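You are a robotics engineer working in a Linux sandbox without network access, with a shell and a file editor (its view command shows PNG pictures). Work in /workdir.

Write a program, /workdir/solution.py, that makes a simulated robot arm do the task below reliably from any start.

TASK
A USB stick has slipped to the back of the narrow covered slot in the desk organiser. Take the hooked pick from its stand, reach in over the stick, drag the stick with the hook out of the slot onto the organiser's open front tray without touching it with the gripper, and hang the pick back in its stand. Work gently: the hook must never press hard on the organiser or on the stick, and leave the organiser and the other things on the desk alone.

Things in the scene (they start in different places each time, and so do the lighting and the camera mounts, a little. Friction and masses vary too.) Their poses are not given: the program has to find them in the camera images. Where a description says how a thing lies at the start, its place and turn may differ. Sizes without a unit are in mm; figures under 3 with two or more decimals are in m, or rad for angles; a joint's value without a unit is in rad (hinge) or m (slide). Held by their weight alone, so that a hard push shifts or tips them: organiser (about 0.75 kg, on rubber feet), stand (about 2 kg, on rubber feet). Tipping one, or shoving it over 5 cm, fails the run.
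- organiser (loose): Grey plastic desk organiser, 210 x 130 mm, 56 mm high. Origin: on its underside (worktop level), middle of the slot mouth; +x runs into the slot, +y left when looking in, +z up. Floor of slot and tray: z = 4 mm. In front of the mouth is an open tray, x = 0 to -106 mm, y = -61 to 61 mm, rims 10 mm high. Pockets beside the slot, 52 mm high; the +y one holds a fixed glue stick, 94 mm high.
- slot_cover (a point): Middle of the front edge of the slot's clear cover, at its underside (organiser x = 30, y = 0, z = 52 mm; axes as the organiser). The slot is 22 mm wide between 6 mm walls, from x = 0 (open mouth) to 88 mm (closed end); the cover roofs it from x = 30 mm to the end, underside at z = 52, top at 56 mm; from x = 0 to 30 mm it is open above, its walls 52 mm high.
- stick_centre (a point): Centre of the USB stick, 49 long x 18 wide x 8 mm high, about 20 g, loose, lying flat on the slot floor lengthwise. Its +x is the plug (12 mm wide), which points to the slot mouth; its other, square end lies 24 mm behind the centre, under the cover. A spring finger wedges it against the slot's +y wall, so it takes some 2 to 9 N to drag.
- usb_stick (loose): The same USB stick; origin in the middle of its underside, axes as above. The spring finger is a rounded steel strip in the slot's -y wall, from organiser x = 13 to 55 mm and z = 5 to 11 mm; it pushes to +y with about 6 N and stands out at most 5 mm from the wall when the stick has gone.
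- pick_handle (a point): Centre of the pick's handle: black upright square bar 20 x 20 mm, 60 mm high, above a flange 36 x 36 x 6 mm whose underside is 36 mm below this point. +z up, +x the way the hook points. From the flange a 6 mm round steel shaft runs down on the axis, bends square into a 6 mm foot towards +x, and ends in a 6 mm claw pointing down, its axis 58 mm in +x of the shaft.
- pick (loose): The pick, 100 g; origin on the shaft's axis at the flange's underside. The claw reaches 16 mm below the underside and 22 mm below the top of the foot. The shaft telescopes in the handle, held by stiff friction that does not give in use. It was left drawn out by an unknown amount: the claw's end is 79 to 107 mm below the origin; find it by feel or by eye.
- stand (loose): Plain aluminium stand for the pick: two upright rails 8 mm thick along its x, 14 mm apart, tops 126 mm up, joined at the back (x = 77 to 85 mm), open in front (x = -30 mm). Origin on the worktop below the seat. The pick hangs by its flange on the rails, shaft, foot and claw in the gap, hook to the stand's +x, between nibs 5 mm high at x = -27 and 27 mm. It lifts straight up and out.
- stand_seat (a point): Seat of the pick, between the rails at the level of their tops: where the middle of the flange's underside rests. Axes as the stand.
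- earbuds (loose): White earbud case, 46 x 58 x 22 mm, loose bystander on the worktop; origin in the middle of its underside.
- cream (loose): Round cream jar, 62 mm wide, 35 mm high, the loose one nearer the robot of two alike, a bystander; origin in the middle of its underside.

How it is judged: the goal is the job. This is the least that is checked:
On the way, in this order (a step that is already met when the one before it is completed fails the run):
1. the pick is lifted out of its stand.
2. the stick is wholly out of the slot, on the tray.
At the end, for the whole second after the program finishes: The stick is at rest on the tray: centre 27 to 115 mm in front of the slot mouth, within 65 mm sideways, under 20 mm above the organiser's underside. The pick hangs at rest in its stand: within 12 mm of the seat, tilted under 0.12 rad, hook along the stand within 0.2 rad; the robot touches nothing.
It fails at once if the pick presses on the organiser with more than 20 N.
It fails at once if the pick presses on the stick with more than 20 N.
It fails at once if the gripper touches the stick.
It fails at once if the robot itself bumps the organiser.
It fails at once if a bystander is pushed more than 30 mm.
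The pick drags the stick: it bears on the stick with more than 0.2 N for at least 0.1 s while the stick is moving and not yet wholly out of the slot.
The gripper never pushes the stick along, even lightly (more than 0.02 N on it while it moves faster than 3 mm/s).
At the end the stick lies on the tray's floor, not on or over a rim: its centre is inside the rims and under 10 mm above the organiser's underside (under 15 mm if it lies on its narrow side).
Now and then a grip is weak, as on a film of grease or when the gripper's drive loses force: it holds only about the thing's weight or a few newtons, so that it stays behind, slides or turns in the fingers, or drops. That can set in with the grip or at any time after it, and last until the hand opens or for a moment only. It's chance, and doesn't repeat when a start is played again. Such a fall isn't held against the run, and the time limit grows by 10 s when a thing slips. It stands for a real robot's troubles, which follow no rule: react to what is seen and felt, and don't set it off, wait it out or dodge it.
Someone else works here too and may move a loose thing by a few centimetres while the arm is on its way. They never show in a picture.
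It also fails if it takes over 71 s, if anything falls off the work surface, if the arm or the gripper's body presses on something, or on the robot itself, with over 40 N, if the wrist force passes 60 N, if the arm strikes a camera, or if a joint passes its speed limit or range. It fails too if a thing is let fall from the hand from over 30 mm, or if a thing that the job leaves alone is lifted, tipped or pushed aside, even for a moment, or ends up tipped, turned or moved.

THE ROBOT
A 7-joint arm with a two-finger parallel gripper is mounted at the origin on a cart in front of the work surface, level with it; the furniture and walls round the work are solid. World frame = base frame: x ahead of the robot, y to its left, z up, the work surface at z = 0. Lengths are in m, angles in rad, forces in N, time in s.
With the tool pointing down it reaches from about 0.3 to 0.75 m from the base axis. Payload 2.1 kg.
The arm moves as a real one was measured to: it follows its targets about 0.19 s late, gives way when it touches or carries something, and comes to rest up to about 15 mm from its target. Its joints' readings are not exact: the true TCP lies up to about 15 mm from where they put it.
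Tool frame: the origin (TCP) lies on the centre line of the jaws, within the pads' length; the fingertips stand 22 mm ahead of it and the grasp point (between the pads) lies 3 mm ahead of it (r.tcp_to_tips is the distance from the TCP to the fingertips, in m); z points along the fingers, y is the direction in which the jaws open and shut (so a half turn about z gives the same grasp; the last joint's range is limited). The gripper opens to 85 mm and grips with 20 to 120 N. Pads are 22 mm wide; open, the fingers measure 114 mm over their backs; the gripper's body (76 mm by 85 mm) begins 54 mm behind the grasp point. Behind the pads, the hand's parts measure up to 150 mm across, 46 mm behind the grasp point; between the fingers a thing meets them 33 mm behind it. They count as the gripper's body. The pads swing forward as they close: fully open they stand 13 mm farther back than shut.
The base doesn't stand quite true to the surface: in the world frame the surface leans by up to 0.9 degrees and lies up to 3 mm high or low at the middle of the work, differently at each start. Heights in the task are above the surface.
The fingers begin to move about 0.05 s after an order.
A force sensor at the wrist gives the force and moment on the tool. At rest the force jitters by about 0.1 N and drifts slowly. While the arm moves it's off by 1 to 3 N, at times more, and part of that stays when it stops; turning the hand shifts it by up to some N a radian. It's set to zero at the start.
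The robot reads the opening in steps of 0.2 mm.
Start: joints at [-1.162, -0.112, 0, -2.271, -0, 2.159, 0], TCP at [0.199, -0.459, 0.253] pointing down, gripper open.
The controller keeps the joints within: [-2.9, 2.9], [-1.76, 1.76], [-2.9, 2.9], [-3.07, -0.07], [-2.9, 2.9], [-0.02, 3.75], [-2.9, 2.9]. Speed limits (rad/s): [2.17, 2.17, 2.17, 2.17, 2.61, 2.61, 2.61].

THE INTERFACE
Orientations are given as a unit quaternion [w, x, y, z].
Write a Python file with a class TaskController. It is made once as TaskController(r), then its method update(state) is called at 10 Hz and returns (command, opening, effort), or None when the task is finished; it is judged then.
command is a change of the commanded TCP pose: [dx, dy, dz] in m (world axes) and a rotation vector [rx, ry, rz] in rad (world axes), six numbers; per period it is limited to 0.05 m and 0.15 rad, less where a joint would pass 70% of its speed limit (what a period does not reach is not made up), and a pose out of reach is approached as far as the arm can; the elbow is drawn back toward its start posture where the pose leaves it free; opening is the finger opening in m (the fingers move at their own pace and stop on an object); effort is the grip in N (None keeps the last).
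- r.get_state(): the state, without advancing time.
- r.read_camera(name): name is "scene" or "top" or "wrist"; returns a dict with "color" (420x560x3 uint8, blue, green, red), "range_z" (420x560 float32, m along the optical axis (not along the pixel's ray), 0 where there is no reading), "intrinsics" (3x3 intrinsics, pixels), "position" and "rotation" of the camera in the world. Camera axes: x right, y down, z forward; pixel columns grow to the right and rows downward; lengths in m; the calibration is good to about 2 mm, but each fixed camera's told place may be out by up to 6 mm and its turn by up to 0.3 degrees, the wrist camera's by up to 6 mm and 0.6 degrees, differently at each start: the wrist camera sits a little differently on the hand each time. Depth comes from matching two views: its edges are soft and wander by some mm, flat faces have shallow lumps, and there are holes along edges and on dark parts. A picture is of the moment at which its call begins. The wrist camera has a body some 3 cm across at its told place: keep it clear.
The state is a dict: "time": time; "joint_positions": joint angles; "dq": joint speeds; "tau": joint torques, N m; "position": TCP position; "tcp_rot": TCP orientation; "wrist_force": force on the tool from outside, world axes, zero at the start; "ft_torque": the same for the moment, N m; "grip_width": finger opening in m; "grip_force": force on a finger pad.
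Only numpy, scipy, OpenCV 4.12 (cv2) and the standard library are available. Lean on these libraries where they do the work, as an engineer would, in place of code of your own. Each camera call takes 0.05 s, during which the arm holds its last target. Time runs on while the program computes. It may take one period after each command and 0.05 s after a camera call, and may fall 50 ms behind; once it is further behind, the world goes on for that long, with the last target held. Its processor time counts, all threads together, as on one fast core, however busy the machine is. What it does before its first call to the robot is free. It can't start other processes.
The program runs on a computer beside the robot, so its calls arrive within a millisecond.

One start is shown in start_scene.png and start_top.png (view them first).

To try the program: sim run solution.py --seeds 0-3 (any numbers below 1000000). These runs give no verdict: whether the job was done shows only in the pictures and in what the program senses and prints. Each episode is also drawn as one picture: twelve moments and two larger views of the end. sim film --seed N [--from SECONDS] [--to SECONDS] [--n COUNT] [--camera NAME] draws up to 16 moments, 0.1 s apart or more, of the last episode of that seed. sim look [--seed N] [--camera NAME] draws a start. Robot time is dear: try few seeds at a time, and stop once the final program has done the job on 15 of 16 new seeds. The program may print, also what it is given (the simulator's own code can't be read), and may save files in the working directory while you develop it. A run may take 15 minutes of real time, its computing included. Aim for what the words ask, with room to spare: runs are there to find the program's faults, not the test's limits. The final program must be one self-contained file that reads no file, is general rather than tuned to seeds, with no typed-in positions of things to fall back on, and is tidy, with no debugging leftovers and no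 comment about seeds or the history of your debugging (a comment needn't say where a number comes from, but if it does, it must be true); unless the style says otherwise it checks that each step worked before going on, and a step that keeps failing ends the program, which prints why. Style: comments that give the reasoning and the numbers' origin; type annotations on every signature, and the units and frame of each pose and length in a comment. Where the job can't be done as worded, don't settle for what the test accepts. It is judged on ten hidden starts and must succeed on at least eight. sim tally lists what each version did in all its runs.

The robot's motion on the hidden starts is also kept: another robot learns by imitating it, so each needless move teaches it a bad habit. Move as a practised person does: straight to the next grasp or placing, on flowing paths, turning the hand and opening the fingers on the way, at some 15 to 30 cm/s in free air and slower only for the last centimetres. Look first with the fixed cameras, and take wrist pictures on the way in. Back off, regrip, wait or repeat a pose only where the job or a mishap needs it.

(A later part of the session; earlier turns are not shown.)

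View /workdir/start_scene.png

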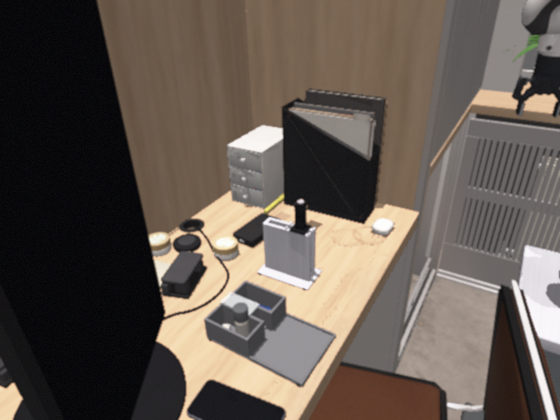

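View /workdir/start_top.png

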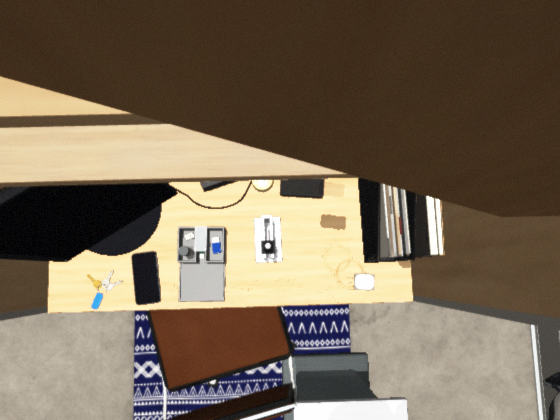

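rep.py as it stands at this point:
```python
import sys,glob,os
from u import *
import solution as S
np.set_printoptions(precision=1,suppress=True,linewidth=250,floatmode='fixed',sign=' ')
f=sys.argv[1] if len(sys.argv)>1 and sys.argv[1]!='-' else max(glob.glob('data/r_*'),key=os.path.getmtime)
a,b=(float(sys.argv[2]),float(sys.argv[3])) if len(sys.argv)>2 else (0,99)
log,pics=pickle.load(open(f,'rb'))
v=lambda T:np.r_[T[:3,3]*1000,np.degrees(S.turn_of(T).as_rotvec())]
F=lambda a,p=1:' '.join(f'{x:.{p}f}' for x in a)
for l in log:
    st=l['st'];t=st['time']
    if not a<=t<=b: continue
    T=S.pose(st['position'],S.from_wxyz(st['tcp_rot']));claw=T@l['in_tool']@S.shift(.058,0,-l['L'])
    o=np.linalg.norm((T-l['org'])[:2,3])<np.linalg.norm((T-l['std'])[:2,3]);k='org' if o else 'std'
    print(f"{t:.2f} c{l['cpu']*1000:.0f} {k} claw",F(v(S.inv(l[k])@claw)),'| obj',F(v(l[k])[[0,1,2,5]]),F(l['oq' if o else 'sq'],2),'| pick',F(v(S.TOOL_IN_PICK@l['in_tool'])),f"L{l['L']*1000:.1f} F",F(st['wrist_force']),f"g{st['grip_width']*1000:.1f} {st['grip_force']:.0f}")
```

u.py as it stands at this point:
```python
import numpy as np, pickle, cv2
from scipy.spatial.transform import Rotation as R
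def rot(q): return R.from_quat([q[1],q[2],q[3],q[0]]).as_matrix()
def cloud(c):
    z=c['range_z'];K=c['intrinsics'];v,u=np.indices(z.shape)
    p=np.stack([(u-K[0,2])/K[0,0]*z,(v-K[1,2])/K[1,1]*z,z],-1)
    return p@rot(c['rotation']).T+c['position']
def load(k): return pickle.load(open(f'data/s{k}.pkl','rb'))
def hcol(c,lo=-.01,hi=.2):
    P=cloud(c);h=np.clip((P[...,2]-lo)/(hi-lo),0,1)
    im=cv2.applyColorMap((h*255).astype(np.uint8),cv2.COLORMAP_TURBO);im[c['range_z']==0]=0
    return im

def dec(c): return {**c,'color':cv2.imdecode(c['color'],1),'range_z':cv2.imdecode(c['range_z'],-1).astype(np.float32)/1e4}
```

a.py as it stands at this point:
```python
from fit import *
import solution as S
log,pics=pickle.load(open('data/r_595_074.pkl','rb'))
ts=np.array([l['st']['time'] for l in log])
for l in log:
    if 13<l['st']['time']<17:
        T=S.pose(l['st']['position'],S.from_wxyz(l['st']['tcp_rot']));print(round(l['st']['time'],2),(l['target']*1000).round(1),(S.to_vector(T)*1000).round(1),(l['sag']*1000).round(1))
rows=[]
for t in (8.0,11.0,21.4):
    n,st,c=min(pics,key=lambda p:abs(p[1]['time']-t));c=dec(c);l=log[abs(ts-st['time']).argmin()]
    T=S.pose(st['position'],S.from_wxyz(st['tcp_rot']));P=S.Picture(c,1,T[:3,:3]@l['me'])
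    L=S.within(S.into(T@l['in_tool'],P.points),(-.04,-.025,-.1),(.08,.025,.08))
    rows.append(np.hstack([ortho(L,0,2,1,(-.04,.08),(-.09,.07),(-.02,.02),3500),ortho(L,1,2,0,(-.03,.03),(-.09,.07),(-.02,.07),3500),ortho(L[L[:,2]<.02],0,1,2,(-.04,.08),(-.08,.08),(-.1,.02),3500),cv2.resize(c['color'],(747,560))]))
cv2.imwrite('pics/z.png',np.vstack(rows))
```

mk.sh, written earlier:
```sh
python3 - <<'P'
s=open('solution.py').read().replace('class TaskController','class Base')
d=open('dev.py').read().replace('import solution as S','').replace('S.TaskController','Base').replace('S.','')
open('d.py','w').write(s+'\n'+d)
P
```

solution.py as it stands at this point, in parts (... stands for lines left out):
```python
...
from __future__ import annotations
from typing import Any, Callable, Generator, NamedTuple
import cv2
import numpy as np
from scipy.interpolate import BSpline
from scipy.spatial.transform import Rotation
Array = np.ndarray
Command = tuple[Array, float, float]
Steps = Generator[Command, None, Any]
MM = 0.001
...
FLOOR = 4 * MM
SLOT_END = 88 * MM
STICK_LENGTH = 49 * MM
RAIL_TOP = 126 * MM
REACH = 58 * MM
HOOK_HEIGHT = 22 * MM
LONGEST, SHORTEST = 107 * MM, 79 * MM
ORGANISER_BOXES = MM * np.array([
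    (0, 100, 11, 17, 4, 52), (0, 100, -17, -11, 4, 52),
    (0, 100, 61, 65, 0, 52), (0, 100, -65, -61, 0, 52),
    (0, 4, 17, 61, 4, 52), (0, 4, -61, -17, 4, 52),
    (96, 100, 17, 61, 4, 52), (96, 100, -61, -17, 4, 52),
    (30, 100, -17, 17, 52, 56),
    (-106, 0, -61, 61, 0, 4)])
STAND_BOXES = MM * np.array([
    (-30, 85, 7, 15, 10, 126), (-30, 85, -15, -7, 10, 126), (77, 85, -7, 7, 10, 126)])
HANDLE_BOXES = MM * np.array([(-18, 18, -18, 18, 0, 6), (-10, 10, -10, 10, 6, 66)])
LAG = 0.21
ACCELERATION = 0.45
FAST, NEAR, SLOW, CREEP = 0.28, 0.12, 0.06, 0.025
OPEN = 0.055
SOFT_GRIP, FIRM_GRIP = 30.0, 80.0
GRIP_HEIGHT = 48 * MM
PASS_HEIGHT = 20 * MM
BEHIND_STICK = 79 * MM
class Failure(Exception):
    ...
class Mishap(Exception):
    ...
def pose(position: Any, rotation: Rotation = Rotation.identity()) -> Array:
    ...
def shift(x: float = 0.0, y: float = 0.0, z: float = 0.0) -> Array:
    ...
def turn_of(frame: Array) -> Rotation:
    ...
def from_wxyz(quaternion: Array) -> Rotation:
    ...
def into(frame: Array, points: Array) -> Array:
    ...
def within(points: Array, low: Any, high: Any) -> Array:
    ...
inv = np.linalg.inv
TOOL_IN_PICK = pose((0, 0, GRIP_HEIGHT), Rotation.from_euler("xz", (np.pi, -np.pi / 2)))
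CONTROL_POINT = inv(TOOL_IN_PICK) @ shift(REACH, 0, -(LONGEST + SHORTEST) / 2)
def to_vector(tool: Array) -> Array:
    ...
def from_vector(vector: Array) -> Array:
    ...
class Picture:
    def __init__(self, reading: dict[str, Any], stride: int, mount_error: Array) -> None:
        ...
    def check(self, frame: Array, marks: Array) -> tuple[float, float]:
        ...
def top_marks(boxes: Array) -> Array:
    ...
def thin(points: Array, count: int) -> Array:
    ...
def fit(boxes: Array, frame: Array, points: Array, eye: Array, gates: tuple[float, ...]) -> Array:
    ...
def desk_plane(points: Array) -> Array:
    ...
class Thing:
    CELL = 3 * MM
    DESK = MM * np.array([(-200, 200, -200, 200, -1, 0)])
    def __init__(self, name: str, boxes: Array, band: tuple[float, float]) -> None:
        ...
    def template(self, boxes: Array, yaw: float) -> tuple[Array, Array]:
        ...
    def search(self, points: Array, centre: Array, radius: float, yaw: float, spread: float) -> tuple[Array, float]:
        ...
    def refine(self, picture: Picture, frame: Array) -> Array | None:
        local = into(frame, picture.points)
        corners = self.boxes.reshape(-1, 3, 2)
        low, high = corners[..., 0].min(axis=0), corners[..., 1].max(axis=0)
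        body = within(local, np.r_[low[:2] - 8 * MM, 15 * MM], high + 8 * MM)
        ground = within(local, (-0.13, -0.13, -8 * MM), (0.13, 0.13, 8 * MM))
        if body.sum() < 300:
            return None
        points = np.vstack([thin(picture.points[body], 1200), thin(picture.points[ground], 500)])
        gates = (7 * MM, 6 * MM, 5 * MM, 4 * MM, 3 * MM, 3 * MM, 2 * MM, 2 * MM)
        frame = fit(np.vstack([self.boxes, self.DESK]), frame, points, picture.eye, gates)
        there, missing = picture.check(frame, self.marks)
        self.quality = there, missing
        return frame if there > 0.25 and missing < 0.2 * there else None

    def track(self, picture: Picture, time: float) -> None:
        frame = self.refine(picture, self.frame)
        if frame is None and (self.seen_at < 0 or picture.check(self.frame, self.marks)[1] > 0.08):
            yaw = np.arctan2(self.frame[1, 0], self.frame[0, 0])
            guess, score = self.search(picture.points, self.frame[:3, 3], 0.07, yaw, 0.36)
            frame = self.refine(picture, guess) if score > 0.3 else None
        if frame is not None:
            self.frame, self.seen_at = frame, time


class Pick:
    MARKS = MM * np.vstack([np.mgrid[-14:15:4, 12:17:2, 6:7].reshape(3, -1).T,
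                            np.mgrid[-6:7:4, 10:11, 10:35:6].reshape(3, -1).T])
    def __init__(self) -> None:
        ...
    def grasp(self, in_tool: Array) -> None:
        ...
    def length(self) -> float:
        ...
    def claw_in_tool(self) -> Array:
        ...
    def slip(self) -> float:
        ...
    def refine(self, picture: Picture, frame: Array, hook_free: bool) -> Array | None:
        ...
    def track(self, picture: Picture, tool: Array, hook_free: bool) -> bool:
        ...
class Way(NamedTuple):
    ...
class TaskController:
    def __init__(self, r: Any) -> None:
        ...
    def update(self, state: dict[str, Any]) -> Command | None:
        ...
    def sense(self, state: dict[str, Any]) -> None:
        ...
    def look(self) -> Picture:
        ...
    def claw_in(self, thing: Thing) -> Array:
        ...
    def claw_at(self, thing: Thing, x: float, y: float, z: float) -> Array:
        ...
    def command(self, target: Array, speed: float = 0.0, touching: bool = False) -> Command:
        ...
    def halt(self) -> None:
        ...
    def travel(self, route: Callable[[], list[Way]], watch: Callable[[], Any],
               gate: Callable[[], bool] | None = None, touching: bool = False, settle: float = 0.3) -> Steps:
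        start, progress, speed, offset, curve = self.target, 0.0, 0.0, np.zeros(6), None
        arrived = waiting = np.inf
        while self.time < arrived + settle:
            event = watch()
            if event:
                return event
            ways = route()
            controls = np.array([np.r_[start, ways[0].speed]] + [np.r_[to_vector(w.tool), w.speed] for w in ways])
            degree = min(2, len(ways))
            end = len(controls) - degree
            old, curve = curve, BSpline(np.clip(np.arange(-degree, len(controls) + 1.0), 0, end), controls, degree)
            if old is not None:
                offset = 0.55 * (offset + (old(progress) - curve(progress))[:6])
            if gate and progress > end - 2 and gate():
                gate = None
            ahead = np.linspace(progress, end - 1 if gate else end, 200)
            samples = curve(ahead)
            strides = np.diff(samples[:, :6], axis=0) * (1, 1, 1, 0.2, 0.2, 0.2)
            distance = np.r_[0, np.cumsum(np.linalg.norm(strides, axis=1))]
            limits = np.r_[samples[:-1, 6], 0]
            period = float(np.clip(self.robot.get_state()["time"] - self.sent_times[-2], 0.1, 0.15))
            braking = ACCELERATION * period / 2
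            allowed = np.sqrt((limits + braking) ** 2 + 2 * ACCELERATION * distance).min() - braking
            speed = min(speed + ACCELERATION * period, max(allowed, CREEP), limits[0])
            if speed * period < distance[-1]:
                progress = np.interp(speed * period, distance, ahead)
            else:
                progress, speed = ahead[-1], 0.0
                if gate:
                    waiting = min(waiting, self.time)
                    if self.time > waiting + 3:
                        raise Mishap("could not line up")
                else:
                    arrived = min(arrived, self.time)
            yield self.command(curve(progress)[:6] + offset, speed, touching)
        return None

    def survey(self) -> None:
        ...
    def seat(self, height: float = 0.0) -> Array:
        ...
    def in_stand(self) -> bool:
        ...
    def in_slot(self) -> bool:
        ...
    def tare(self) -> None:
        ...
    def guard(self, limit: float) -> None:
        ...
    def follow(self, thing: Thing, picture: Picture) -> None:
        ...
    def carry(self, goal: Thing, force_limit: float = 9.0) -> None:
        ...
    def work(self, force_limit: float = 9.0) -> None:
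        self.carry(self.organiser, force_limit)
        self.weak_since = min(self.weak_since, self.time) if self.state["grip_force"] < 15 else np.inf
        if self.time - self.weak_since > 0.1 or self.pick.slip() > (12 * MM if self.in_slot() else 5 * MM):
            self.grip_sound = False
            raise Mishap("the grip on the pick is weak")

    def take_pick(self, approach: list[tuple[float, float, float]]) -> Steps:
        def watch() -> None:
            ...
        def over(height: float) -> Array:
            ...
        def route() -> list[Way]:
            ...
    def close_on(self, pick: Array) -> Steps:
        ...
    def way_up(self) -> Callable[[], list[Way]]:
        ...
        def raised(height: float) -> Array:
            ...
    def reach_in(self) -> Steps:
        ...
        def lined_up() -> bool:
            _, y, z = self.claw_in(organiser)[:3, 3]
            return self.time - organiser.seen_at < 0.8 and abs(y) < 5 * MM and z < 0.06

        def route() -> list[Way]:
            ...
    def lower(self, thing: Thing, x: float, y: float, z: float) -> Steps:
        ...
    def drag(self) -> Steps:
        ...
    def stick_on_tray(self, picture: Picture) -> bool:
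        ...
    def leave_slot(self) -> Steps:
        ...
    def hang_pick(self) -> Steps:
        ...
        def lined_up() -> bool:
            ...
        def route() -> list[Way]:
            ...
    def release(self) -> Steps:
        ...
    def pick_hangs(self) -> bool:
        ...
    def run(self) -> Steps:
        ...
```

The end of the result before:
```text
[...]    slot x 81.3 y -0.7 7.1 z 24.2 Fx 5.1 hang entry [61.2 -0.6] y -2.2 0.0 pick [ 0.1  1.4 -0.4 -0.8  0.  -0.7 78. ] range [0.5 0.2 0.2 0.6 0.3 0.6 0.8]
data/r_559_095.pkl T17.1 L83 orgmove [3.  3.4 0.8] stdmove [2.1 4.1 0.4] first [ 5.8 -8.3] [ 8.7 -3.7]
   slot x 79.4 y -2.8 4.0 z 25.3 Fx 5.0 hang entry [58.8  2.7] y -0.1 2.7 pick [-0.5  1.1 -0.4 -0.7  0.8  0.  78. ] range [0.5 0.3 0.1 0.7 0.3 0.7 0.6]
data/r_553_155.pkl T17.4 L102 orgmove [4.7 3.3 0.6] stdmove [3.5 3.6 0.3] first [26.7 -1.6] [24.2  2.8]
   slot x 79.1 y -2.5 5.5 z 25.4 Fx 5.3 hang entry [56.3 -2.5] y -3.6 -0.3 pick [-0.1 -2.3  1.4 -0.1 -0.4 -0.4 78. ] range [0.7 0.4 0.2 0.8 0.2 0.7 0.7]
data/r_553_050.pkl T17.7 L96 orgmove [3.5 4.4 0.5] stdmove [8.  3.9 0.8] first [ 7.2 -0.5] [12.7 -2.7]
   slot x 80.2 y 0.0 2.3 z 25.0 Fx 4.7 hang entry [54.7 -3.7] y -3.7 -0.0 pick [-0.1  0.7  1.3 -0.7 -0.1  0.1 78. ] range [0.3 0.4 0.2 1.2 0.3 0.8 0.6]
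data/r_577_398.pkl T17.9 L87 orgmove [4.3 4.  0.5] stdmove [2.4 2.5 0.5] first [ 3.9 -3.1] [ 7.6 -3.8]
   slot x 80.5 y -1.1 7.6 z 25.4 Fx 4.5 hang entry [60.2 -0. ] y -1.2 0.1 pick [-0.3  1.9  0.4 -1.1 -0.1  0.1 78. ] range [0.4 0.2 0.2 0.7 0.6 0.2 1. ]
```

```bash
cd /workdir; python3 rep.py data/r_565_320.pkl 8.9 10.8 | cut -d'|' -f1,3; python3 rep.py data/r_577_398.pkl 9.3 12.5 | cut -d'|' -f1,3; sim tally
```

```text
8.90 c29 org claw 64.0 1.9 20.9 0.5 -0.8 -0.8 | pick -0.5 1.0 -0.4 -0.2 0.8 0.2 L98.2 F 0.3 -0.9 -1.5 g19.7 29
9.05 c2 org claw 74.0 1.1 20.8 0.3 -0.8 -0.7 | pick -0.5 1.0 -0.4 -0.2 0.8 0.2 L98.2 F 0.7 0.3 -1.4 g19.7 29
9.15 c2 org claw 78.4 0.8 19.9 0.2 -0.7 -0.6 | pick -0.5 1.0 -0.4 -0.2 0.8 0.2 L98.2 F 0.9 -0.6 -1.1 g19.7 29
9.25 c2 org claw 80.3 0.6 18.2 0.1 -0.7 -0.5 | pick -0.5 1.0 -0.4 -0.2 0.8 0.2 L98.2 F 0.1 -0.3 -0.8 g19.7 29
9.35 c3 org claw 80.8 0.7 16.1 -0.1 -0.7 -0.3 | pick -0.5 1.0 -0.4 -0.2 0.8 0.2 L98.2 F -0.2 -0.3 -1.1 g19.7 29
9.45 c3 org claw 80.5 0.5 13.6 -0.3 -0.6 -0.2 | pick -0.5 1.0 -0.4 -0.2 0.8 0.2 L98.2 F -0.2 -0.5 -0.8 g19.7 29
9.55 c2 org claw 79.7 -0.0 11.1 -0.5 -0.5 -0.1 | pick -0.5 1.0 -0.4 -0.2 0.8 0.2 L98.2 F 0.1 -0.6 -0.8 g19.7 29
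9.65 c3 org claw 78.9 -0.8 8.7 -0.7 -0.4 -0.0 | pick -0.5 1.0 -0.4 -0.2 0.8 0.2 L98.2 F -0.1 -0.4 -1.1 g19.7 29
9.75 c2 org claw 78.0 -1.2 6.3 -0.8 -0.2 0.0 | pick -0.5 1.0 -0.4 -0.2 0.8 0.2 L98.2 F 0.5 -0.3 -0.8 g19.7 29
9.85 c2 org claw 77.2 -1.4 4.0 -0.9 -0.0 0.0 | pick -0.5 1.0 -0.4 -0.2 0.8 0.2 L98.2 F 0.2 -0.7 -1.0 g19.7 29
9.95 c26 org claw 77.5 -0.8 3.1 -0.8 0.1 0.1 | pick -0.5 1.0 -0.4 -0.2 0.8 0.2 L98.2 F -0.4 -0.6 1.4 g19.7 29
10.10 c28 org claw 78.1 0.2 3.2 -0.8 0.0 0.1 | pick -0.5 1.0 -0.4 -0.2 0.8 0.2 L98.2 F 0.0 -0.2 1.0 g19.7 29
10.25 c30 org claw 77.4 1.6 3.0 -0.9 -0.0 0.2 | pick -0.5 1.0 -0.4 -0.2 0.8 0.2 L98.2 F 0.6 -1.0 0.5 g19.7 29
10.40 c34 org claw 77.1 -2.8 4.3 -3.5 -0.9 -0.5 | pick -0.2 -1.0 0.3 -2.7 -0.1 -1.0 L98.2 F 0.9 0.2 1.2 g19.7 30
10.55 c25 org claw 72.0 -1.4 3.9 -3.6 -0.9 -0.5 | pick -0.2 -1.0 0.3 -2.7 -0.1 -1.0 L98.2 F 1.2 0.2 1.7 g19.7 30
10.70 c23 org claw 63.8 -1.3 3.9 -3.3 -0.8 -0.6 | pick -0.2 -1.0 0.3 -2.7 -0.1 -1.0 L98.2 F 1.4 -0.2 0.9 g19.1 81
9.38 c2 org claw 79.9 2.5 13.5 -0.3 -0.6 -0.2 | pick -0.1 2.0 0.2 -0.5 0.4 0.3 L87.2 F -0.4 -0.2 -1.1 g19.1 78
9.48 c2 org claw 78.9 2.6 10.9 -0.3 -0.4 -0.2 | pick -0.1 2.0 0.2 -0.5 0.4 0.3 L87.2 F -0.1 -0.8 -1.1 g19.1 78
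9.58 c2 org claw 77.9 2.1 8.4 -0.4 -0.2 -0.1 | pick -0.1 2.0 0.2 -0.5 0.4 0.3 L87.2 F -0.8 -0.6 -1.1 g19.1 78
9.68 c2 org claw 77.2 1.4 6.1 -0.4 -0.0 -0.1 | pick -0.1 2.0 0.2 -0.5 0.4 0.3 L87.2 F -0.5 -0.5 -1.3 g19.1 78
9.78 c2 org claw 76.6 0.6 3.8 -0.4 0.1 -0.1 | pick -0.1 2.0 0.2 -0.5 0.4 0.3 L87.2 F -0.4 -0.8 -0.6 g19.1 78
9.88 c22 org claw 77.1 1.7 3.4 -0.3 0.2 0.1 | pick -0.1 2.0 0.2 -0.5 0.4 0.3 L87.2 F -0.4 -0.9 1.1 g19.1 78
10.03 c24 org claw 77.8 2.0 3.4 -0.3 0.2 -0.0 | pick -0.1 2.0 0.2 -0.5 0.4 0.3 L87.2 F -0.3 -0.7 1.0 g19.1 78
10.18 c24 org claw 77.5 2.5 3.3 -0.5 0.2 0.0 | pick -0.1 2.0 0.2 -0.5 0.4 0.3 L87.2 F 0.5 -1.0 1.6 g19.1 78
10.33 c33 org claw 76.0 4.3 3.2 -0.6 0.1 0.4 | pick -0.1 2.0 0.2 -0.5 0.4 0.3 L87.2 F 1.3 -0.8 1.5 g19.1 78
10.48 c32 org claw 71.5 6.4 3.1 -0.5 0.1 0.5 | pick -0.1 2.0 0.2 -0.5 0.4 0.3 L87.2 F 1.2 -0.2 1.7 g19.1 78
10.63 c29 org claw 63.6 7.6 3.2 -0.3 0.1 0.7 | pick -0.1 2.0 0.2 -0.5 0.4 0.3 L87.2 F 1.5 -0.5 0.7 g19.1 78
10.78 c29 org claw 57.8 7.4 3.2 -0.3 -0.5 1.0 | pick -0.1 2.0 0.2 -0.5 0.4 0.3 L87.2 F 3.1 0.0 -0.1 g19.1 78
10.93 c28 org claw 50.3 7.2 3.1 0.0 -0.7 1.1 | pick -0.1 2.0 0.2 -0.5 0.4 0.3 L87.2 F 3.6 0.3 0.4 g19.1 78
11.08 c25 org claw 39.6 6.7 3.2 0.1 -0.7 1.2 | pick -0.1 2.0 0.2 -0.5 0.4 0.3 L87.2 F 2.7 1.5 0.4 g19.1 78
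11.23 c29 org claw 27.9 5.4 3.2 0.1 -0.6 1.1 | pick -0.1 2.0 0.2 -0.5 0.4 0.3 L87.2 F 3.5 0.8 -0.5 g19.1 78
11.38 c34 org claw 13.0 2.8 3.2 -0.1 -0.0 0.8 | pick -0.1 2.0 0.2 -0.5 0.4 0.3 L87.2 F 1.3 -1.0 1.0 g19.1 78
11.53 c62 org claw -0.0 0.0 3.2 -0.4 0.4 0.7 | pick -0.1 2.0 0.2 -0.5 0.4 0.3 L87.2 F 1.1 -0.7 1.1 g19.1 78
11.68 c32 org claw -9.1 -1.3 3.2 -0.4 0.6 0.6 | pick -0.1 2.0 0.3 -0.5 0.4 0.3 L87.2 F -0.3 -0.5 0.4 g19.1 78
11.83 c43 org claw -15.3 -1.9 3.3 -0.4 0.5 0.6 | pick -0.0 2.0 0.2 -0.4 0.3 0.2 L87.2 F 0.7 0.0 1.5 g19.1 78
11.98 c35 org claw -20.7 -1.5 3.4 -0.4 0.5 0.6 | pick 0.0 2.0 0.2 -0.4 0.3 0.3 L87.2 F 1.0 -0.4 1.4 g19.1 78
12.13 c38 org claw -26.3 -0.7 3.5 -0.3 0.5 0.4 | pick -0.4 2.1 0.2 -0.4 0.3 0.2 L87.2 F 0.1 0.0 0.6 g19.1 78
12.33 c23 org claw -29.3 -0.2 3.7 -0.3 0.5 0.3 | pick -0.2 2.0 0.2 -0.4 0.3 0.2 L87.2 F 0.5 -0.2 0.4 g19.1 78
12.48 c27 org claw -28.8 0.7 5.8 -0.1 0.5 0.2 | pick -0.2 2.0 0.2 -0.4 0.4 0.2 L87.2 F -0.9 -0.2 -2.0 g19.1 78
version 1, cap.py: 8 runs, on seeds 0-7; peak wrist force 0 N, highest fall 0 mm, largest shift of a thing to be left alone 0 mm
version 2, ex1.py: 1 runs, on seeds 1; peak wrist force 1 N, highest fall 0 mm, largest shift of a thing to be left alone 0 mm
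version 3, d.py: 1 runs, on seeds 1; peak wrist force 3 N, highest fall 0 mm, largest shift of a thing to be left alone 0 mm
version 4, d.py: 1 runs, on seeds 0; peak wrist force 4 N, highest fall 0 mm, largest shift of a thing to be left alone 0 mm
version 5, d.py: 1 runs, on seeds 2; peak wrist force 4 N, highest fall 0 mm, largest shift of a thing to be left alone 0 mm
version 6, d.py: 8 runs, on seeds 3-10; peak wrist force 5 N, highest fall 0 mm, largest shift of a thing to be left alone 0 mm
version 7, d.py: 9 runs, on seeds 3-11; peak wrist force 6 N, highest fall 0 mm, largest shift of a thing to be left alone 0 mm
The program as it stands hasn't run.
```

```bash
cd /workdir; python3 rep.py data/r_556_116.pkl 5 9 | awk '{print $1,$(NF-1),$NF}' | tr '\n' ';'; python3 - <<'E'
s=open('solution.py').read()
s=s.replace('''        self.weak_since = min(self.weak_since, self.time) if self.state["grip_force"] < 15 else np.inf
        if self.time - self.weak_since > 0.1 or self.pick.slip() > (12 * MM if self.in_slot() else 5 * MM):''','''        self.weak_since = min(self.weak_since, self.time) if self.state["grip_force"] < FIRM_GRIP / 2 else np.inf
        if self.time - self.weak_since > 0.1 or self.pick.slip() > (5 * MM if self.in_stand() else 14 * MM):''')
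s=s.replace("missing < 0.2 * there","missing < 0.06").replace("self.marks)[1] > 0.08","self.marks)[1] > 0.06").replace("0.07, yaw, 0.36","0.09, yaw, 0.36")
s=s.replace('''            if gate and progress > end - 2 and gate():
                gate = None
            ahead = np.linspace(progress, end - 1 if gate else end, 200)''','''            closed = gate is not None and progress <= end - 1 and not (gate() and np.linalg.norm(offset[:3]) < 3 * MM)
            ahead = np.linspace(progress, end - 1 if closed else end, 200)''').replace("                if gate:\n","                if closed:\n")
s=s.replace("abs(y) < 5 * MM and z < 0.06","abs(y) < 5 * MM and z < 0.08")
open('solution.py','w').write(s)
E
sh mk.sh; sim run d.py --seeds 12-21 | grep -v -E "printed|drawn"; python3 summ.py 10
```

```text
5.04 g55.0 0;5.19 g55.0 0;5.34 g55.0 0;5.44 g49.1 0;5.54 g34.2 0;5.64 g19.7 32;5.74 g19.1 78;5.89 g19.1 78;6.04 g19.1 78;6.19 g19.1 78;6.34 g19.1 78;6.49 g19.1 78;6.64 g19.1 78;6.79 g19.1 78;6.94 g19.1 78;7.09 g19.1 78;7.24 g19.1 78;7.39 g19.1 78;7.54 g19.1 78;7.69 g19.1 78;7.84 g19.7 30;7.99 g19.7 30;8.14 g19.7 30;8.29 g19.7 30;8.44 g19.7 30;8.59 g19.7 30;8.74 g19.7 30;8.89 g19.7 30;seed 12: ran (20.67 s, 1.18 s of it while the program computed)
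  peaks (forces smoothed over 0.04 s; joint_speed as a share of its limit): {'wrist_N': 3.79, 'joint_speed': 0.47}
    stick 202 [[-0.047, -0.018, 0.009], [-0.038, -0.009, 0.012], [-0.026, 0.004, 0.013]]
    hangs [ 0.0001 -0.0004  0.0005 -0.0023 -0.0112 -0.0238]
    data/r_568_281.pkl
seed 13: ran (20.97 s, 1.48 s of it while the program computed)
  peaks (forces smoothed over 0.04 s; joint_speed as a share of its limit): {'wrist_N': 4.42, 'joint_speed': 0.43}
    stick 205 [[-0.068, -0.021, 0.01], [-0.037, -0.011, 0.012], [-0.025, 0.001, 0.014]]
    hangs [ 0.0007  0.      0.0002 -0.0033  0.0025 -0.005 ]
    data/r_556_401.pkl
seed 14: ran (20.22 s, 1.42 s of it while the program computed)
  peaks (forces smoothed over 0.04 s; joint_speed as a share of its limit): {'wrist_N': 3.4, 'joint_speed': 0.36}
    stick 199 [[-0.062, -0.016, 0.01], [-0.039, -0.009, 0.012], [-0.026, 0.003, 0.014]]
    hangs [ 0.0004 -0.0007 -0.0002 -0.0012 -0.0004  0.0046]
    data/r_553_356.pkl
seed 15: ran (19.92 s, 1.57 s of it while the program computed)
  peaks (forces smoothed over 0.04 s; joint_speed as a share of its limit): {'wrist_N': 4.25, 'joint_speed': 0.43}
    stick 294 [[-0.07, -0.012, 0.009], [-0.044, 0.0, 0.012], [-0.026, 0.006, 0.013]]
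    hangs [ 0.0022 -0.0001  0.0005  0.0043  0.0008  0.016 ]
    data/r_550_248.pkl
seed 16: ran (19.42 s, 0.42 s of it while the program computed)
  peaks (forces smoothed over 0.04 s; joint_speed as a share of its limit): {'wrist_N': 3.96, 'joint_speed': 0.46}
    stick 213 [[-0.047, -0.019, 0.009], [-0.038, -0.01, 0.012], [-0.025, 0.003, 0.014]]
    hangs [ 0.0009 -0.0011  0.0003 -0.0104 -0.0095 -0.0099]
    data/r_607_272.pkl
seed 17: ran (21.1 s, 0.65 s of it while the program computed)
  peaks (forces smoothed over 0.04 s; joint_speed as a share of its limit): {'wrist_N': 4.01, 'joint_speed': 0.34}
    stick 488 [[-0.075, -0.001, 0.01], [-0.053, 0.007, 0.012], [-0.029, 0.012, 0.014]]
    hangs [ 0.0034  0.0001  0.0003 -0.0055 -0.0087  0.0095]
    data/r_574_053.pkl
seed 18: ran (19.4 s, 0.6 s of it while the program computed)
  peaks (forces smoothed over 0.04 s; joint_speed as a share of its limit): {'wrist_N': 3.71, 'joint_speed': 0.38}
    stick 268 [[-0.063, -0.025, 0.009], [-0.038, -0.011, 0.012], [-0.024, 0.001, 0.013]]
    hangs [ 0.0011 -0.0006  0.     -0.0063 -0.0019  0.0015]
    data/r_583_377.pkl
seed 19: ran (8.19 s, 0.09 s of it while the program computed)
  peaks (forces smoothed over 0.04 s; joint_speed as a share of its limit): {'wrist_N': 22.27, 'joint_speed': 0.41}
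    5.3 s: the grip on the pick is weak
    5.6 s: lost the pick
    Giving up: dropped
    data/r_565_392.pkl
seed 20: ran (22.24 s, 0.49 s of it while the program computed)
  peaks (forces smoothed over 0.04 s; joint_speed as a share of its limit): {'wrist_N': 5.6, 'joint_speed': 0.42}
    5.4 s: the grip on the pick is weak
    stick 205 [[-0.072, -0.018, 0.009], [-0.039, -0.008, 0.012], [-0.027, 0.004, 0.013]]
    hangs [ 0.0004 -0.0009  0.0003 -0.0059 -0.0044 -0.0163]
    data/r_565_332.pkl
seed 21: ran (20.24 s, 0.54 s of it while the program computed)
  peaks (forces smoothed over 0.04 s; joint_speed as a share of its limit): {'wrist_N': 4.97, 'joint_speed': 0.36}
    stick 241 [[-0.068, -0.015, 0.009], [-0.043, -0.009, 0.012], [-0.027, 0.003, 0.013]]
    hangs [ 0.0028  0.0003  0.0005 -0.0074  0.0008  0.0061]
    data/r_583_143.pkl
10 run
data/r_553_356.pkl T18.5 L106 orgmove [2.9 5.3 0.7] stdmove [3.1 4.8 0.4] first [  8.6 -10.5] [12.7 -7. ]
   slot x 81.0 y -1.8 5.2 z 26.1 Fx 4.1 hang entry [58.2  0.6] y -1.6 0.6 pick [-0.2 -0.3 -1.3 -0.6 -0.   0.3 78. ] range [1.6 0.3 0.2 0.3 0.7 0.6 0.6]
data/r_568_281.pkl T18.9 L86 orgmove [3.2 6.3 0.6] stdmove [1.9 3.9 0.6] first [ 10.9 -11.4] [ 11.9 -10. ]
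   slot x 80.4 y -1.9 6.2 z 23.9 Fx 4.1 hang entry [61.9  1.1] y -0.7 1.1 pick [ 0.3 -0.2  0.3 -0.7 -0.1  0.2 78.5] range [1.8 0.3 0.2 0.6 0.6 0.4 1.2]
data/r_556_401.pkl T18.8 L102 orgmove [5.3 4.4 0.6] stdmove [2.8 5.3 0.7] first [ 1.1 -3.7] [9. 0.]
   slot x 80.6 y -0.5 7.2 z 23.7 Fx 6.0 hang entry [60.8  1.4] y -0.4 1.7 pick [ 0.5  0.2 -0.5 -0.3 -0.5  0.3 78. ] range [0.5 0.2 0.1 0.6 0.4 0.2 0.6]
data/r_550_248.pkl T17.8 L95 orgmove [3.2 4.4 0.7] stdmove [8.3 2.2 0.3] first [10.8 -3.8] [13.5 -3.2]
   slot x 78.8 y -3.3 6.2 z 24.9 Fx 4.6 hang entry [56.3 -1.5] y -3.4 0.4 pick [-0.  -1.9  1.4  0.2  0.2 -0.6 78.3] range [0.5 0.3 0.1 0.8 0.3 0.7 0.6]
data/r_574_053.pkl T19.2 L79 orgmove [3.8 2.8 0.8] stdmove [3.7 3.2 0.5] first [21.  -1.1] [18.4 -2.6]
   slot x 79.7 y -1.3 2.0 z 25.6 Fx 5.0 hang entry [56.8 -2.7] y -3.5 0.1 pick [ 0.6 -0.3  1.3 -0.5 -0.6  0.6 78.2] range [0.6 0.4 0.2 1.1 0.5 0.9 0.7]
data/r_607_272.pkl T17.8 L90 orgmove [4.3 7.8 0.6] stdmove [2.2 3.5 0.6] first [15.4 -3.3] [14.9 -1.9]
   slot x 81.1 y -0.8 5.7 z 24.6 Fx 4.7 hang entry [63.2 -1.1] y -2.0 0.1 pick [-0.1  2.6  0.5 -0.8 -0.1  0.5 78. ] range [0.4 0.2 0.1 0.6 0.4 0.6 0.5]
data/r_583_377.pkl T17.5 L97 orgmove [4.4 5.6 0.5] stdmove [2.1 4.2 0.4] first [ 7.7 -7.3] [10.1 -7.5]
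   slot x 79.8 y -0.3 7.5 z 25.0 Fx 4.5 hang entry [55.6  2.1] y -1.5 2.1 pick [-0.   0.7  0.3 -1.   0.2  0.4 78. ] range [1.8 0.4 0.1 0.6 0.3 0.9 0.6]
data/r_565_392.pkl T6.9 L107 orgmove 0 stdmove [1.4 3.2 0.4] first [10.1 -7.6] 0
hang entry [66.2 -2.9] y -2.9 -0.9 pick [-0.1  0.8  1.  -0.9 -0.  -0.  11.3] range [ 2.4  1.  43.2  1.   3.6  1.6 11.3]
data/r_583_143.pkl T18.5 L106 orgmove [5.2 2.6 0.6] stdmove [6.5 2.1 0.4] first [ 5.4 -3.2] [11.2 -5.7]
   slot x 79.7 y -2.3 5.4 z 25.3 Fx 3.9 hang entry [57.2 -3.4] y -5.2 -1.1 pick [ 0.4 -1.2  1.  -0.5 -0.2  0.1 78. ] range [ 0.6  0.5  2.6  1.2  0.4  0.6 63.4]
data/r_565_332.pkl T20.5 L88 orgmove [3.9 9.1 0.5] stdmove [8.7 6.1 0.6] first [ 7.7 -4.1] [14.7 -0.1]
   slot x 80.5 y -2.2 4.9 z 24.4 Fx 4.1 hang entry [62.5 -0.4] y -1.9 0.2 pick [-0.2  0.8  0.9 -1.4  0.   0.2 16. ] range [ 2.2  1.9  8.4  3.   3.4  3.  63.1]
```

```bash
cd /workdir; python3 rep.py data/r_565_392.pkl 4.8 7 | cut -d'|' -f1,3;echo; python3 rep.py data/r_565_332.pkl 4.8 8.3 | cut -d'|' -f1,3; echo; python3 rep.py data/r_583_143.pkl 5 20 | cut -d'|' -f1,3 | grep -B3 -A3 -v -E " (7[789]|8[012]|0)$"; sim film --seed 19 --from 5 --to 6.5 --n 8 --camera wrist
```

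```text
4.84 c16 std claw 62.6 -1.3 19.2 -1.0 0.3 0.2 | pick -0.3 0.8 0.9 -0.9 -0.1 0.3 L107.0 F -0.5 -0.1 1.7 g19.1 78
4.99 c14 std claw 63.3 -2.1 19.5 -1.3 0.1 0.1 | pick -0.1 0.8 0.9 -0.9 -0.0 0.1 L107.0 F 0.7 0.1 -0.3 g19.1 78
5.14 c23 std claw 63.1 -2.0 21.5 -1.3 0.0 -0.2 | pick -0.1 0.8 1.0 -0.9 -0.0 -0.0 L107.0 F 0.1 -0.0 -2.0 g19.9 11
5.29 c36 std claw 66.2 -2.9 32.4 -1.1 -0.7 -2.4 | pick -0.4 0.8 0.5 -1.0 0.0 -1.7 L107.0 F 0.5 0.4 -1.1 g19.9 11
5.49 c27 std claw 58.6 -0.9 18.0 -0.2 2.2 -2.1 | pick -2.5 1.8 -42.2 0.0 3.6 -1.2 L107.0 F 0.3 -0.3 2.0 g15.5 0
5.64 c21 std claw 55.9 -1.8 13.3 -0.3 2.0 -1.6 | pick -2.5 1.8 -42.2 0.0 3.6 -1.2 L107.0 F -18.2 -4.6 78.3 g0.0 55
5.84 c13 std claw 58.6 -0.8 15.4 -0.2 1.2 -0.8 | pick -2.5 1.8 -42.2 0.0 3.6 -1.2 L107.0 F 0.6 0.3 2.7 g-0.0 1
5.99 c11 std claw 57.8 -1.2 15.4 -0.4 1.2 -0.8 | pick -2.5 1.8 -42.2 0.0 3.6 -1.2 L107.0 F 0.0 -0.0 0.7 g0.0 0
6.14 c12 std claw 57.8 -1.5 15.2 -0.5 1.1 -0.8 | pick -2.5 1.8 -42.2 0.0 3.6 -1.2 L107.0 F -0.2 -0.3 3.5 g-0.0 2
6.29 c18 std claw 57.7 -1.6 15.2 -0.5 1.2 -0.9 | pick -2.5 1.8 -42.2 0.0 3.6 -1.2 L107.0 F -0.1 -0.1 3.6 g-0.0 2
6.44 c26 std claw 57.7 -1.7 15.2 -0.4 1.2 -1.1 | pick -2.5 1.8 -42.2 0.0 3.6 -1.2 L107.0 F 0.1 0.1 3.8 g-0.0 2
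6.59 c17 std claw 57.6 -1.8 15.1 -0.4 1.2 -1.2 | pick -2.5 1.8 -42.2 0.0 3.6 -1.2 L107.0 F -0.0 0.2 4.3 g-0.0 2
6.74 c11 std claw 57.5 -1.8 15.1 -0.4 1.2 -1.4 | pick -2.5 1.8 -42.2 0.0 3.6 -1.2 L107.0 F 0.3 0.2 4.5 g-0.0 2
6.89 c0 std claw 57.4 -1.9 15.1 -0.4 1.2 -1.5 | pick -2.5 1.8 -42.2 0.0 3.6 -1.2 L107.0 F 0.3 0.4 4.7 g-0.0 2

4.88 c1 std claw 61.3 -1.0 17.8 0.3 0.6 -0.1 | pick -0.0 0.0 0.0 0.0 0.0 -0.0 L107.0 F -0.7 -0.1 15.9 g19.7 32
4.97 c122 std claw 62.7 -2.7 19.2 -1.4 0.3 0.9 | pick -0.3 0.8 0.8 -1.4 -0.1 0.9 L107.0 F -1.6 0.3 5.4 g19.1 79
5.12 c96 std claw 63.2 -3.9 19.6 -1.7 0.2 0.5 | pick -0.3 0.8 0.8 -1.3 0.0 0.4 L107.0 F 0.9 0.5 -0.2 g19.3 57
5.28 c91 std claw 63.0 -4.3 21.5 -1.8 0.1 0.2 | pick -0.2 0.8 0.9 -1.4 0.0 0.2 L107.0 F 0.5 0.1 -2.1 g19.7 16
5.42 c101 std claw 58.6 0.2 33.5 1.3 2.8 -2.7 | pick -2.0 1.9 4.8 1.6 3.5 -2.1 L107.0 F 0.2 0.4 -2.3 g19.7 16
5.62 c18 std claw 65.8 -5.0 64.1 -1.8 -0.8 -0.9 | pick 0.2 0.8 1.1 -1.2 0.5 -0.1 L107.0 F -0.8 -0.2 2.1 g19.7 16
5.78 c2 std claw 66.5 -3.8 58.2 -2.1 -1.9 -0.5 | pick 0.2 0.8 1.1 -1.2 0.5 -0.1 L107.0 F 1.0 0.5 2.1 g19.7 16
5.88 c2 std claw 56.8 -2.1 39.1 -1.9 -1.1 -0.2 | pick 0.2 0.8 1.1 -1.2 0.5 -0.1 L107.0 F 0.2 1.2 -2.0 g19.7 16
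5.97 c2 std claw 49.8 -3.1 27.4 -1.7 -0.2 -0.1 | pick 0.2 0.8 1.1 -1.2 0.5 -0.1 L107.0 F -0.4 0.1 -2.1 g19.7 16
6.08 c2 std claw 49.0 -5.4 24.2 -1.6 -0.0 -0.1 | pick 0.2 0.8 1.1 -1.2 0.5 -0.1 L107.0 F 0.1 0.3 0.5 g19.9 16
6.17 c2 std claw 50.3 -6.7 24.7 -1.4 -0.1 -0.2 | pick 0.2 0.8 1.1 -1.2 0.5 -0.1 L107.0 F 0.7 -0.2 -0.5 g19.9 16
6.28 c2 std claw 51.4 -5.9 24.2 -1.2 -0.0 -0.3 | pick 0.2 0.8 1.1 -1.2 0.5 -0.1 L107.0 F 0.2 0.4 -0.6 g19.9 16
6.38 c2 std claw 52.6 -3.9 23.1 -1.0 0.0 -0.3 | pick 0.2 0.8 1.1 -1.2 0.5 -0.1 L107.0 F 0.1 0.4 -0.8 g19.9 16
6.47 c1 std claw 54.4 -1.9 22.0 -0.8 0.0 -0.2 | pick 0.2 0.8 1.1 -1.2 0.5 -0.1 L107.0 F 0.4 -0.3 -1.3 g19.9 16
6.58 c1 std claw 56.3 -0.5 21.5 -0.6 -0.0 -0.2 | pick 0.2 0.8 1.1 -1.2 0.5 -0.1 L107.0 F 0.2 -0.3 -1.0 g25.8 0
6.67 c18 std claw 59.6 -1.9 23.3 -0.8 -0.3 -0.3 | pick 0.2 0.8 1.1 -1.2 0.5 -0.1 L107.0 F 0.5 0.4 -0.3 g40.5 0
6.83 c18 std claw 63.1 -1.2 26.1 -0.9 -0.6 -0.2 | pick 0.2 0.8 1.1 -1.2 0.5 -0.1 L107.0 F 0.4 0.4 -0.0 g55.0 0
6.97 c1 std claw 63.4 -0.2 25.9 -1.0 -0.6 -0.1 | pick 0.2 0.8 1.1 -1.2 0.5 -0.1 L107.0 F 0.0 -0.2 0.1 g55.0 0
7.08 c1 std claw 63.0 0.4 25.2 -1.1 -0.5 -0.0 | pick 0.2 0.8 1.1 -1.2 0.5 -0.1 L107.0 F 0.4 0.3 -0.4 g49.1 0
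7.17 c1 std claw 62.9 -0.4 24.8 -1.2 -0.5 -0.0 | pick 0.2 0.8 1.1 -1.2 0.5 -0.1 L107.0 F 0.6 0.3 0.0 g34.2 0
7.28 c1 std claw 62.5 -1.5 24.1 -1.3 -0.4 -0.1 | pick 0.2 0.8 1.1 -1.2 0.5 -0.1 L107.0 F -3.6 0.3 17.7 g19.5 31
7.38 c94 std claw 62.0 0.0 19.9 -0.5 -0.6 0.7 | pick -0.8 0.1 -3.5 -0.4 0.3 0.8 L107.0 F -0.1 0.3 4.8 g18.8 79
7.53 c82 std claw 61.9 -0.4 19.8 -0.6 -0.5 0.5 | pick -0.8 0.1 -3.5 -0.5 0.4 0.6 L107.0 F 0.1 -0.0 4.2 g18.8 79
7.67 c78 std claw 62.0 -0.5 20.1 -0.5 -0.5 0.4 | pick -0.8 0.1 -3.5 -0.5 0.3 0.5 L107.0 F 1.0 0.0 -1.2 g18.8 78
7.83 c97 std claw 59.7 -0.1 25.4 -0.5 -0.1 0.3 | pick -0.8 0.1 -3.5 -0.6 0.4 0.4 L107.0 F 0.5 0.9 -2.0 g18.8 78
7.97 c95 std claw 59.5 -0.4 46.3 -0.5 0.1 0.2 | pick -0.8 0.1 -3.5 -0.6 0.4 0.4 L107.0 F 0.7 1.0 -1.0 g18.8 78
8.12 c96 std claw 59.8 -1.1 78.4 -0.6 0.0 0.2 | pick -0.8 0.1 -3.5 -0.6 0.4 0.4 L107.0 F 0.2 0.1 -0.3 g18.8 78
8.28 c95 std claw 59.0 -1.4 112.7 -0.7 -0.1 0.2 | pick -0.8 0.1 -3.5 -0.6 0.4 0.4 L107.0 F 0.8 -0.2 0.2 g18.8 78

5.08 c2 std claw 59.9 -0.3 23.9 -0.3 1.2 -0.0 | pick -0.0 0.0 0.0 0.0 0.0 -0.0 L107.0 F 0.4 0.1 0.0 g55.0 0
5.18 c2 std claw 60.6 -0.1 21.3 -0.4 0.9 0.1 | pick -0.0 0.0 0.0 0.0 0.0 -0.0 L107.0 F 0.2 -0.0 -0.5 g49.1 0
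5.28 c2 std claw 62.1 0.4 19.7 -0.5 0.5 0.1 | pick -0.0 0.0 0.0 0.0 0.0 -0.0 L107.0 F 0.0 -0.3 0.1 g34.4 0
5.38 c1 std claw 63.0 1.1 18.1 -0.5 0.3 0.2 | pick -0.0 0.0 0.0 0.0 0.0 -0.0 L107.0 F -2.8 -2.8 19.9 g19.7 32
5.48 c21 std claw 64.0 0.1 19.8 -1.0 -0.0 0.2 | pick 0.3 -1.2 1.0 -0.5 -0.1 0.2 L107.0 F 0.0 -0.5 3.3 g19.1 79
5.63 c23 std claw 64.1 -0.1 20.2 -0.9 -0.3 -0.2 | pick 0.4 -1.2 1.0 -0.5 -0.1 0.0 L107.0 F 0.7 -0.1 -0.1 g19.1 78
5.78 c15 std claw 62.4 0.1 22.2 -0.8 -0.2 -0.6 | pick 0.4 -1.2 1.0 -0.5 -0.2 0.1 L107.0 F 1.0 -1.0 -2.1 g19.1 78
--
15.58 c40 std claw 56.7 -3.0 135.9 0.3 0.8 0.2 | pick 0.5 -0.8 0.8 0.6 -0.1 -0.3 L105.8 F 0.4 -0.3 -1.7 g19.1 78
15.73 c20 std claw 59.9 -1.3 138.9 0.5 0.5 -0.0 | pick 0.6 -0.8 0.8 0.6 -0.1 -0.2 L105.8 F 1.3 -0.1 -0.1 g19.1 78
15.88 c26 std claw 60.0 -1.1 138.1 0.3 0.5 0.0 | pick 0.7 -0.9 0.8 0.6 -0.1 -0.2 L105.8 F 0.7 -0.0 0.1 g19.1 78
16.03 c22 std claw 57.2 -3.4 125.4 -0.3 1.1 0.2 | pick 0.7 -0.9 0.8 0.6 -0.1 -0.2 L105.8 F -0.0 -0.9 -0.3 g19.7 19
16.18 c23 std claw 56.4 -5.2 102.4 -1.4 1.3 -0.2 | pick 0.2 -1.0 -1.5 -0.0 -0.2 -0.5 L105.8 F 0.0 0.0 -2.2 g19.1 81
16.33 c19 std claw 57.2 -4.8 81.4 -1.5 1.3 -0.4 | pick 0.2 -1.0 -1.5 -0.0 -0.2 -0.5 L105.8 F 1.1 -0.5 -2.4 g19.1 81
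16.48 c23 std claw 58.2 -3.5 64.4 -1.3 1.2 -0.4 | pick 0.2 -1.0 -1.5 -0.0 -0.2 -0.5 L105.8 F 0.1 -1.0 -1.2 g19.1 81
picture: /workdir/pics/part_0_19.png
```

View /workdir/pics/part_0_19.png

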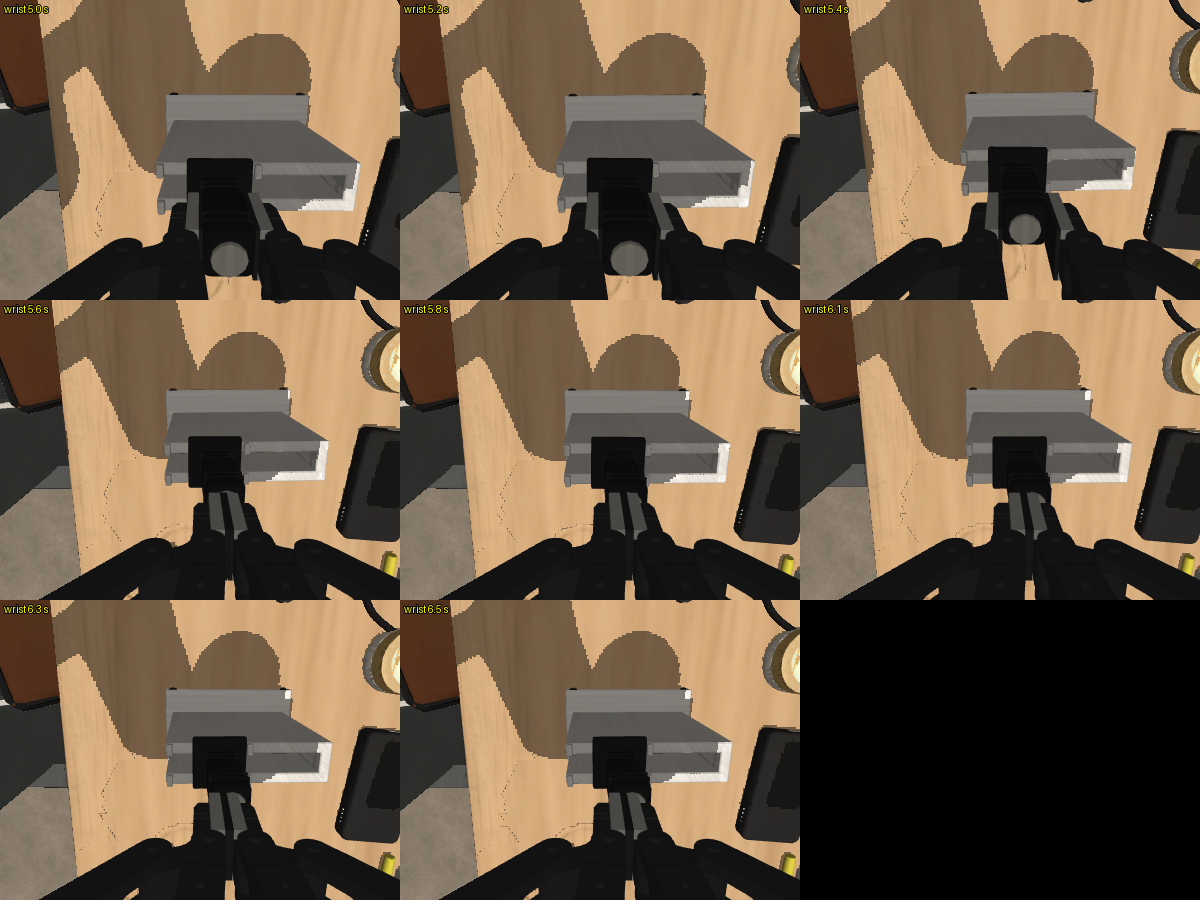

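```bash
cd /workdir; cat > a.py <<'E'
from u import *
import glob
np.set_printoptions(precision=3,suppress=True)
A=[0,0,0,.0825,-.0825,0,.088];D=[.333,0,.316,0,.384,0,0];AL=np.array([0,-1,1,1,-1,1,1])*np.pi/2
def fk(q):
    T=np.eye(4);o=[]
    for a,d,al,t in zip(A,D,AL,q):
        c,s,ca,sa=np.cos(t),np.sin(t),np.cos(al),np.sin(al)
        T=T@np.array([[c,-s,0,a],[s*ca,c*ca,-sa,-d*sa],[s*sa,c*sa,ca,d*ca],[0,0,0,1]]);o.append(T)
    return o
for f in glob.glob('data/r_*'):
    log,_=pickle.load(open(f,'rb'));P=np.array([fk(l['st']['joint_positions'])[6][:3,3] for l in log]);Z=np.array([l['st']['position'] for l in log])
    m=P[:,0]>P[:,0].max()-.02;q=np.array([l['st']['joint_positions'] for l in log])
    print(f,'j7 x max',P[:,0].max().round(3),'z there',P[m,2].max().round(3),'off',(P-Z)[-1,2].round(3),'std',log[-1]['std'][:2,3],'q7',q[:,6].max().round(2))
d=load(1);P=cloud(d['top'])[d['top']['range_z']>0];P=P[(abs(P[:,1]-.45)<.15)&(P[:,2]>.55)&(P[:,2]<.9)&(P[:,0]<.67)]
print(np.percentile(P,[1,5,25,50,95],axis=0))
E
python3 a.py
```

```text
data/r_565_332.pkl j7 x max 0.591 z there 0.553 off 0.258 std [0.596 0.162] q7 2.22
data/r_583_377.pkl j7 x max 0.594 z there 0.439 off 0.258 std [0.544 0.219] q7 2.5
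data/r_574_053.pkl j7 x max 0.6 z there 0.417 off 0.258 std [0.503 0.417] q7 2.37
data/r_553_356.pkl j7 x max 0.57 z there 0.443 off 0.258 std [0.506 0.191] q7 2.1
data/r_556_116.pkl j7 x max 0.578 z there 0.444 off 0.258 std [0.548 0.367] q7 2.39
data/r_565_320.pkl j7 x max 0.593 z there 0.555 off 0.258 std [0.597 0.022] q7 2.21
data/r_544_179.pkl j7 x max 0.579 z there 0.536 off 0.258 std [0.569 0.342] q7 2.43
data/r_619_299.pkl j7 x max 0.632 z there 0.437 off 0.258 std [0.579 0.07 ] q7 2.26
data/r_583_143.pkl j7 x max 0.607 z there 0.445 off 0.258 std [0.505 0.426] q7 2.63
data/r_568_281.pkl j7 x max 0.598 z there 0.549 off 0.258 std [0.6   0.043] q7 2.32
data/r_577_398.pkl j7 x max 0.593 z there 0.425 off 0.258 std [0.558 0.136] q7 2.19
data/r_595_074.pkl j7 x max 0.61 z there 0.423 off 0.258 std [0.55  0.416] q7 2.24
data/r_607_272.pkl j7 x max 0.628 z there 0.432 off 0.258 std [0.607 0.082] q7 2.2
data/r_553_050.pkl j7 x max 0.587 z there 0.553 off 0.258 std [0.587 0.259] q7 2.2
data/r_553_155.pkl j7 x max 0.581 z there 0.432 off 0.258 std [0.558 0.345] q7 2.5
data/r_556_401.pkl j7 x max 0.604 z there 0.572 off 0.258 std [0.602 0.187] q7 2.46
data/r_589_113.pkl j7 x max 0.605 z there 0.422 off 0.258 std [0.584 0.413] q7 2.6
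data/r_550_377.pkl j7 x max 0.57 z there 0.554 off 0.258 std [0.571 0.057] q7 2.42
data/r_559_095.pkl j7 x max 0.581 z there 0.418 off 0.258 std [0.518 0.252] q7 1.95
data/r_550_248.pkl j7 x max 0.574 z there 0.43 off 0.258 std [0.519 0.408] q7 2.48
data/r_565_392.pkl j7 x max 0.575 z there 0.526 off 0.258 std [0.578 0.18 ] q7 1.97
[[0.656 0.303 0.561]
 [0.656 0.316 0.601]
 [0.658 0.382 0.655]
 [0.661 0.465 0.662]
 [0.669 0.592 0.665]]
```

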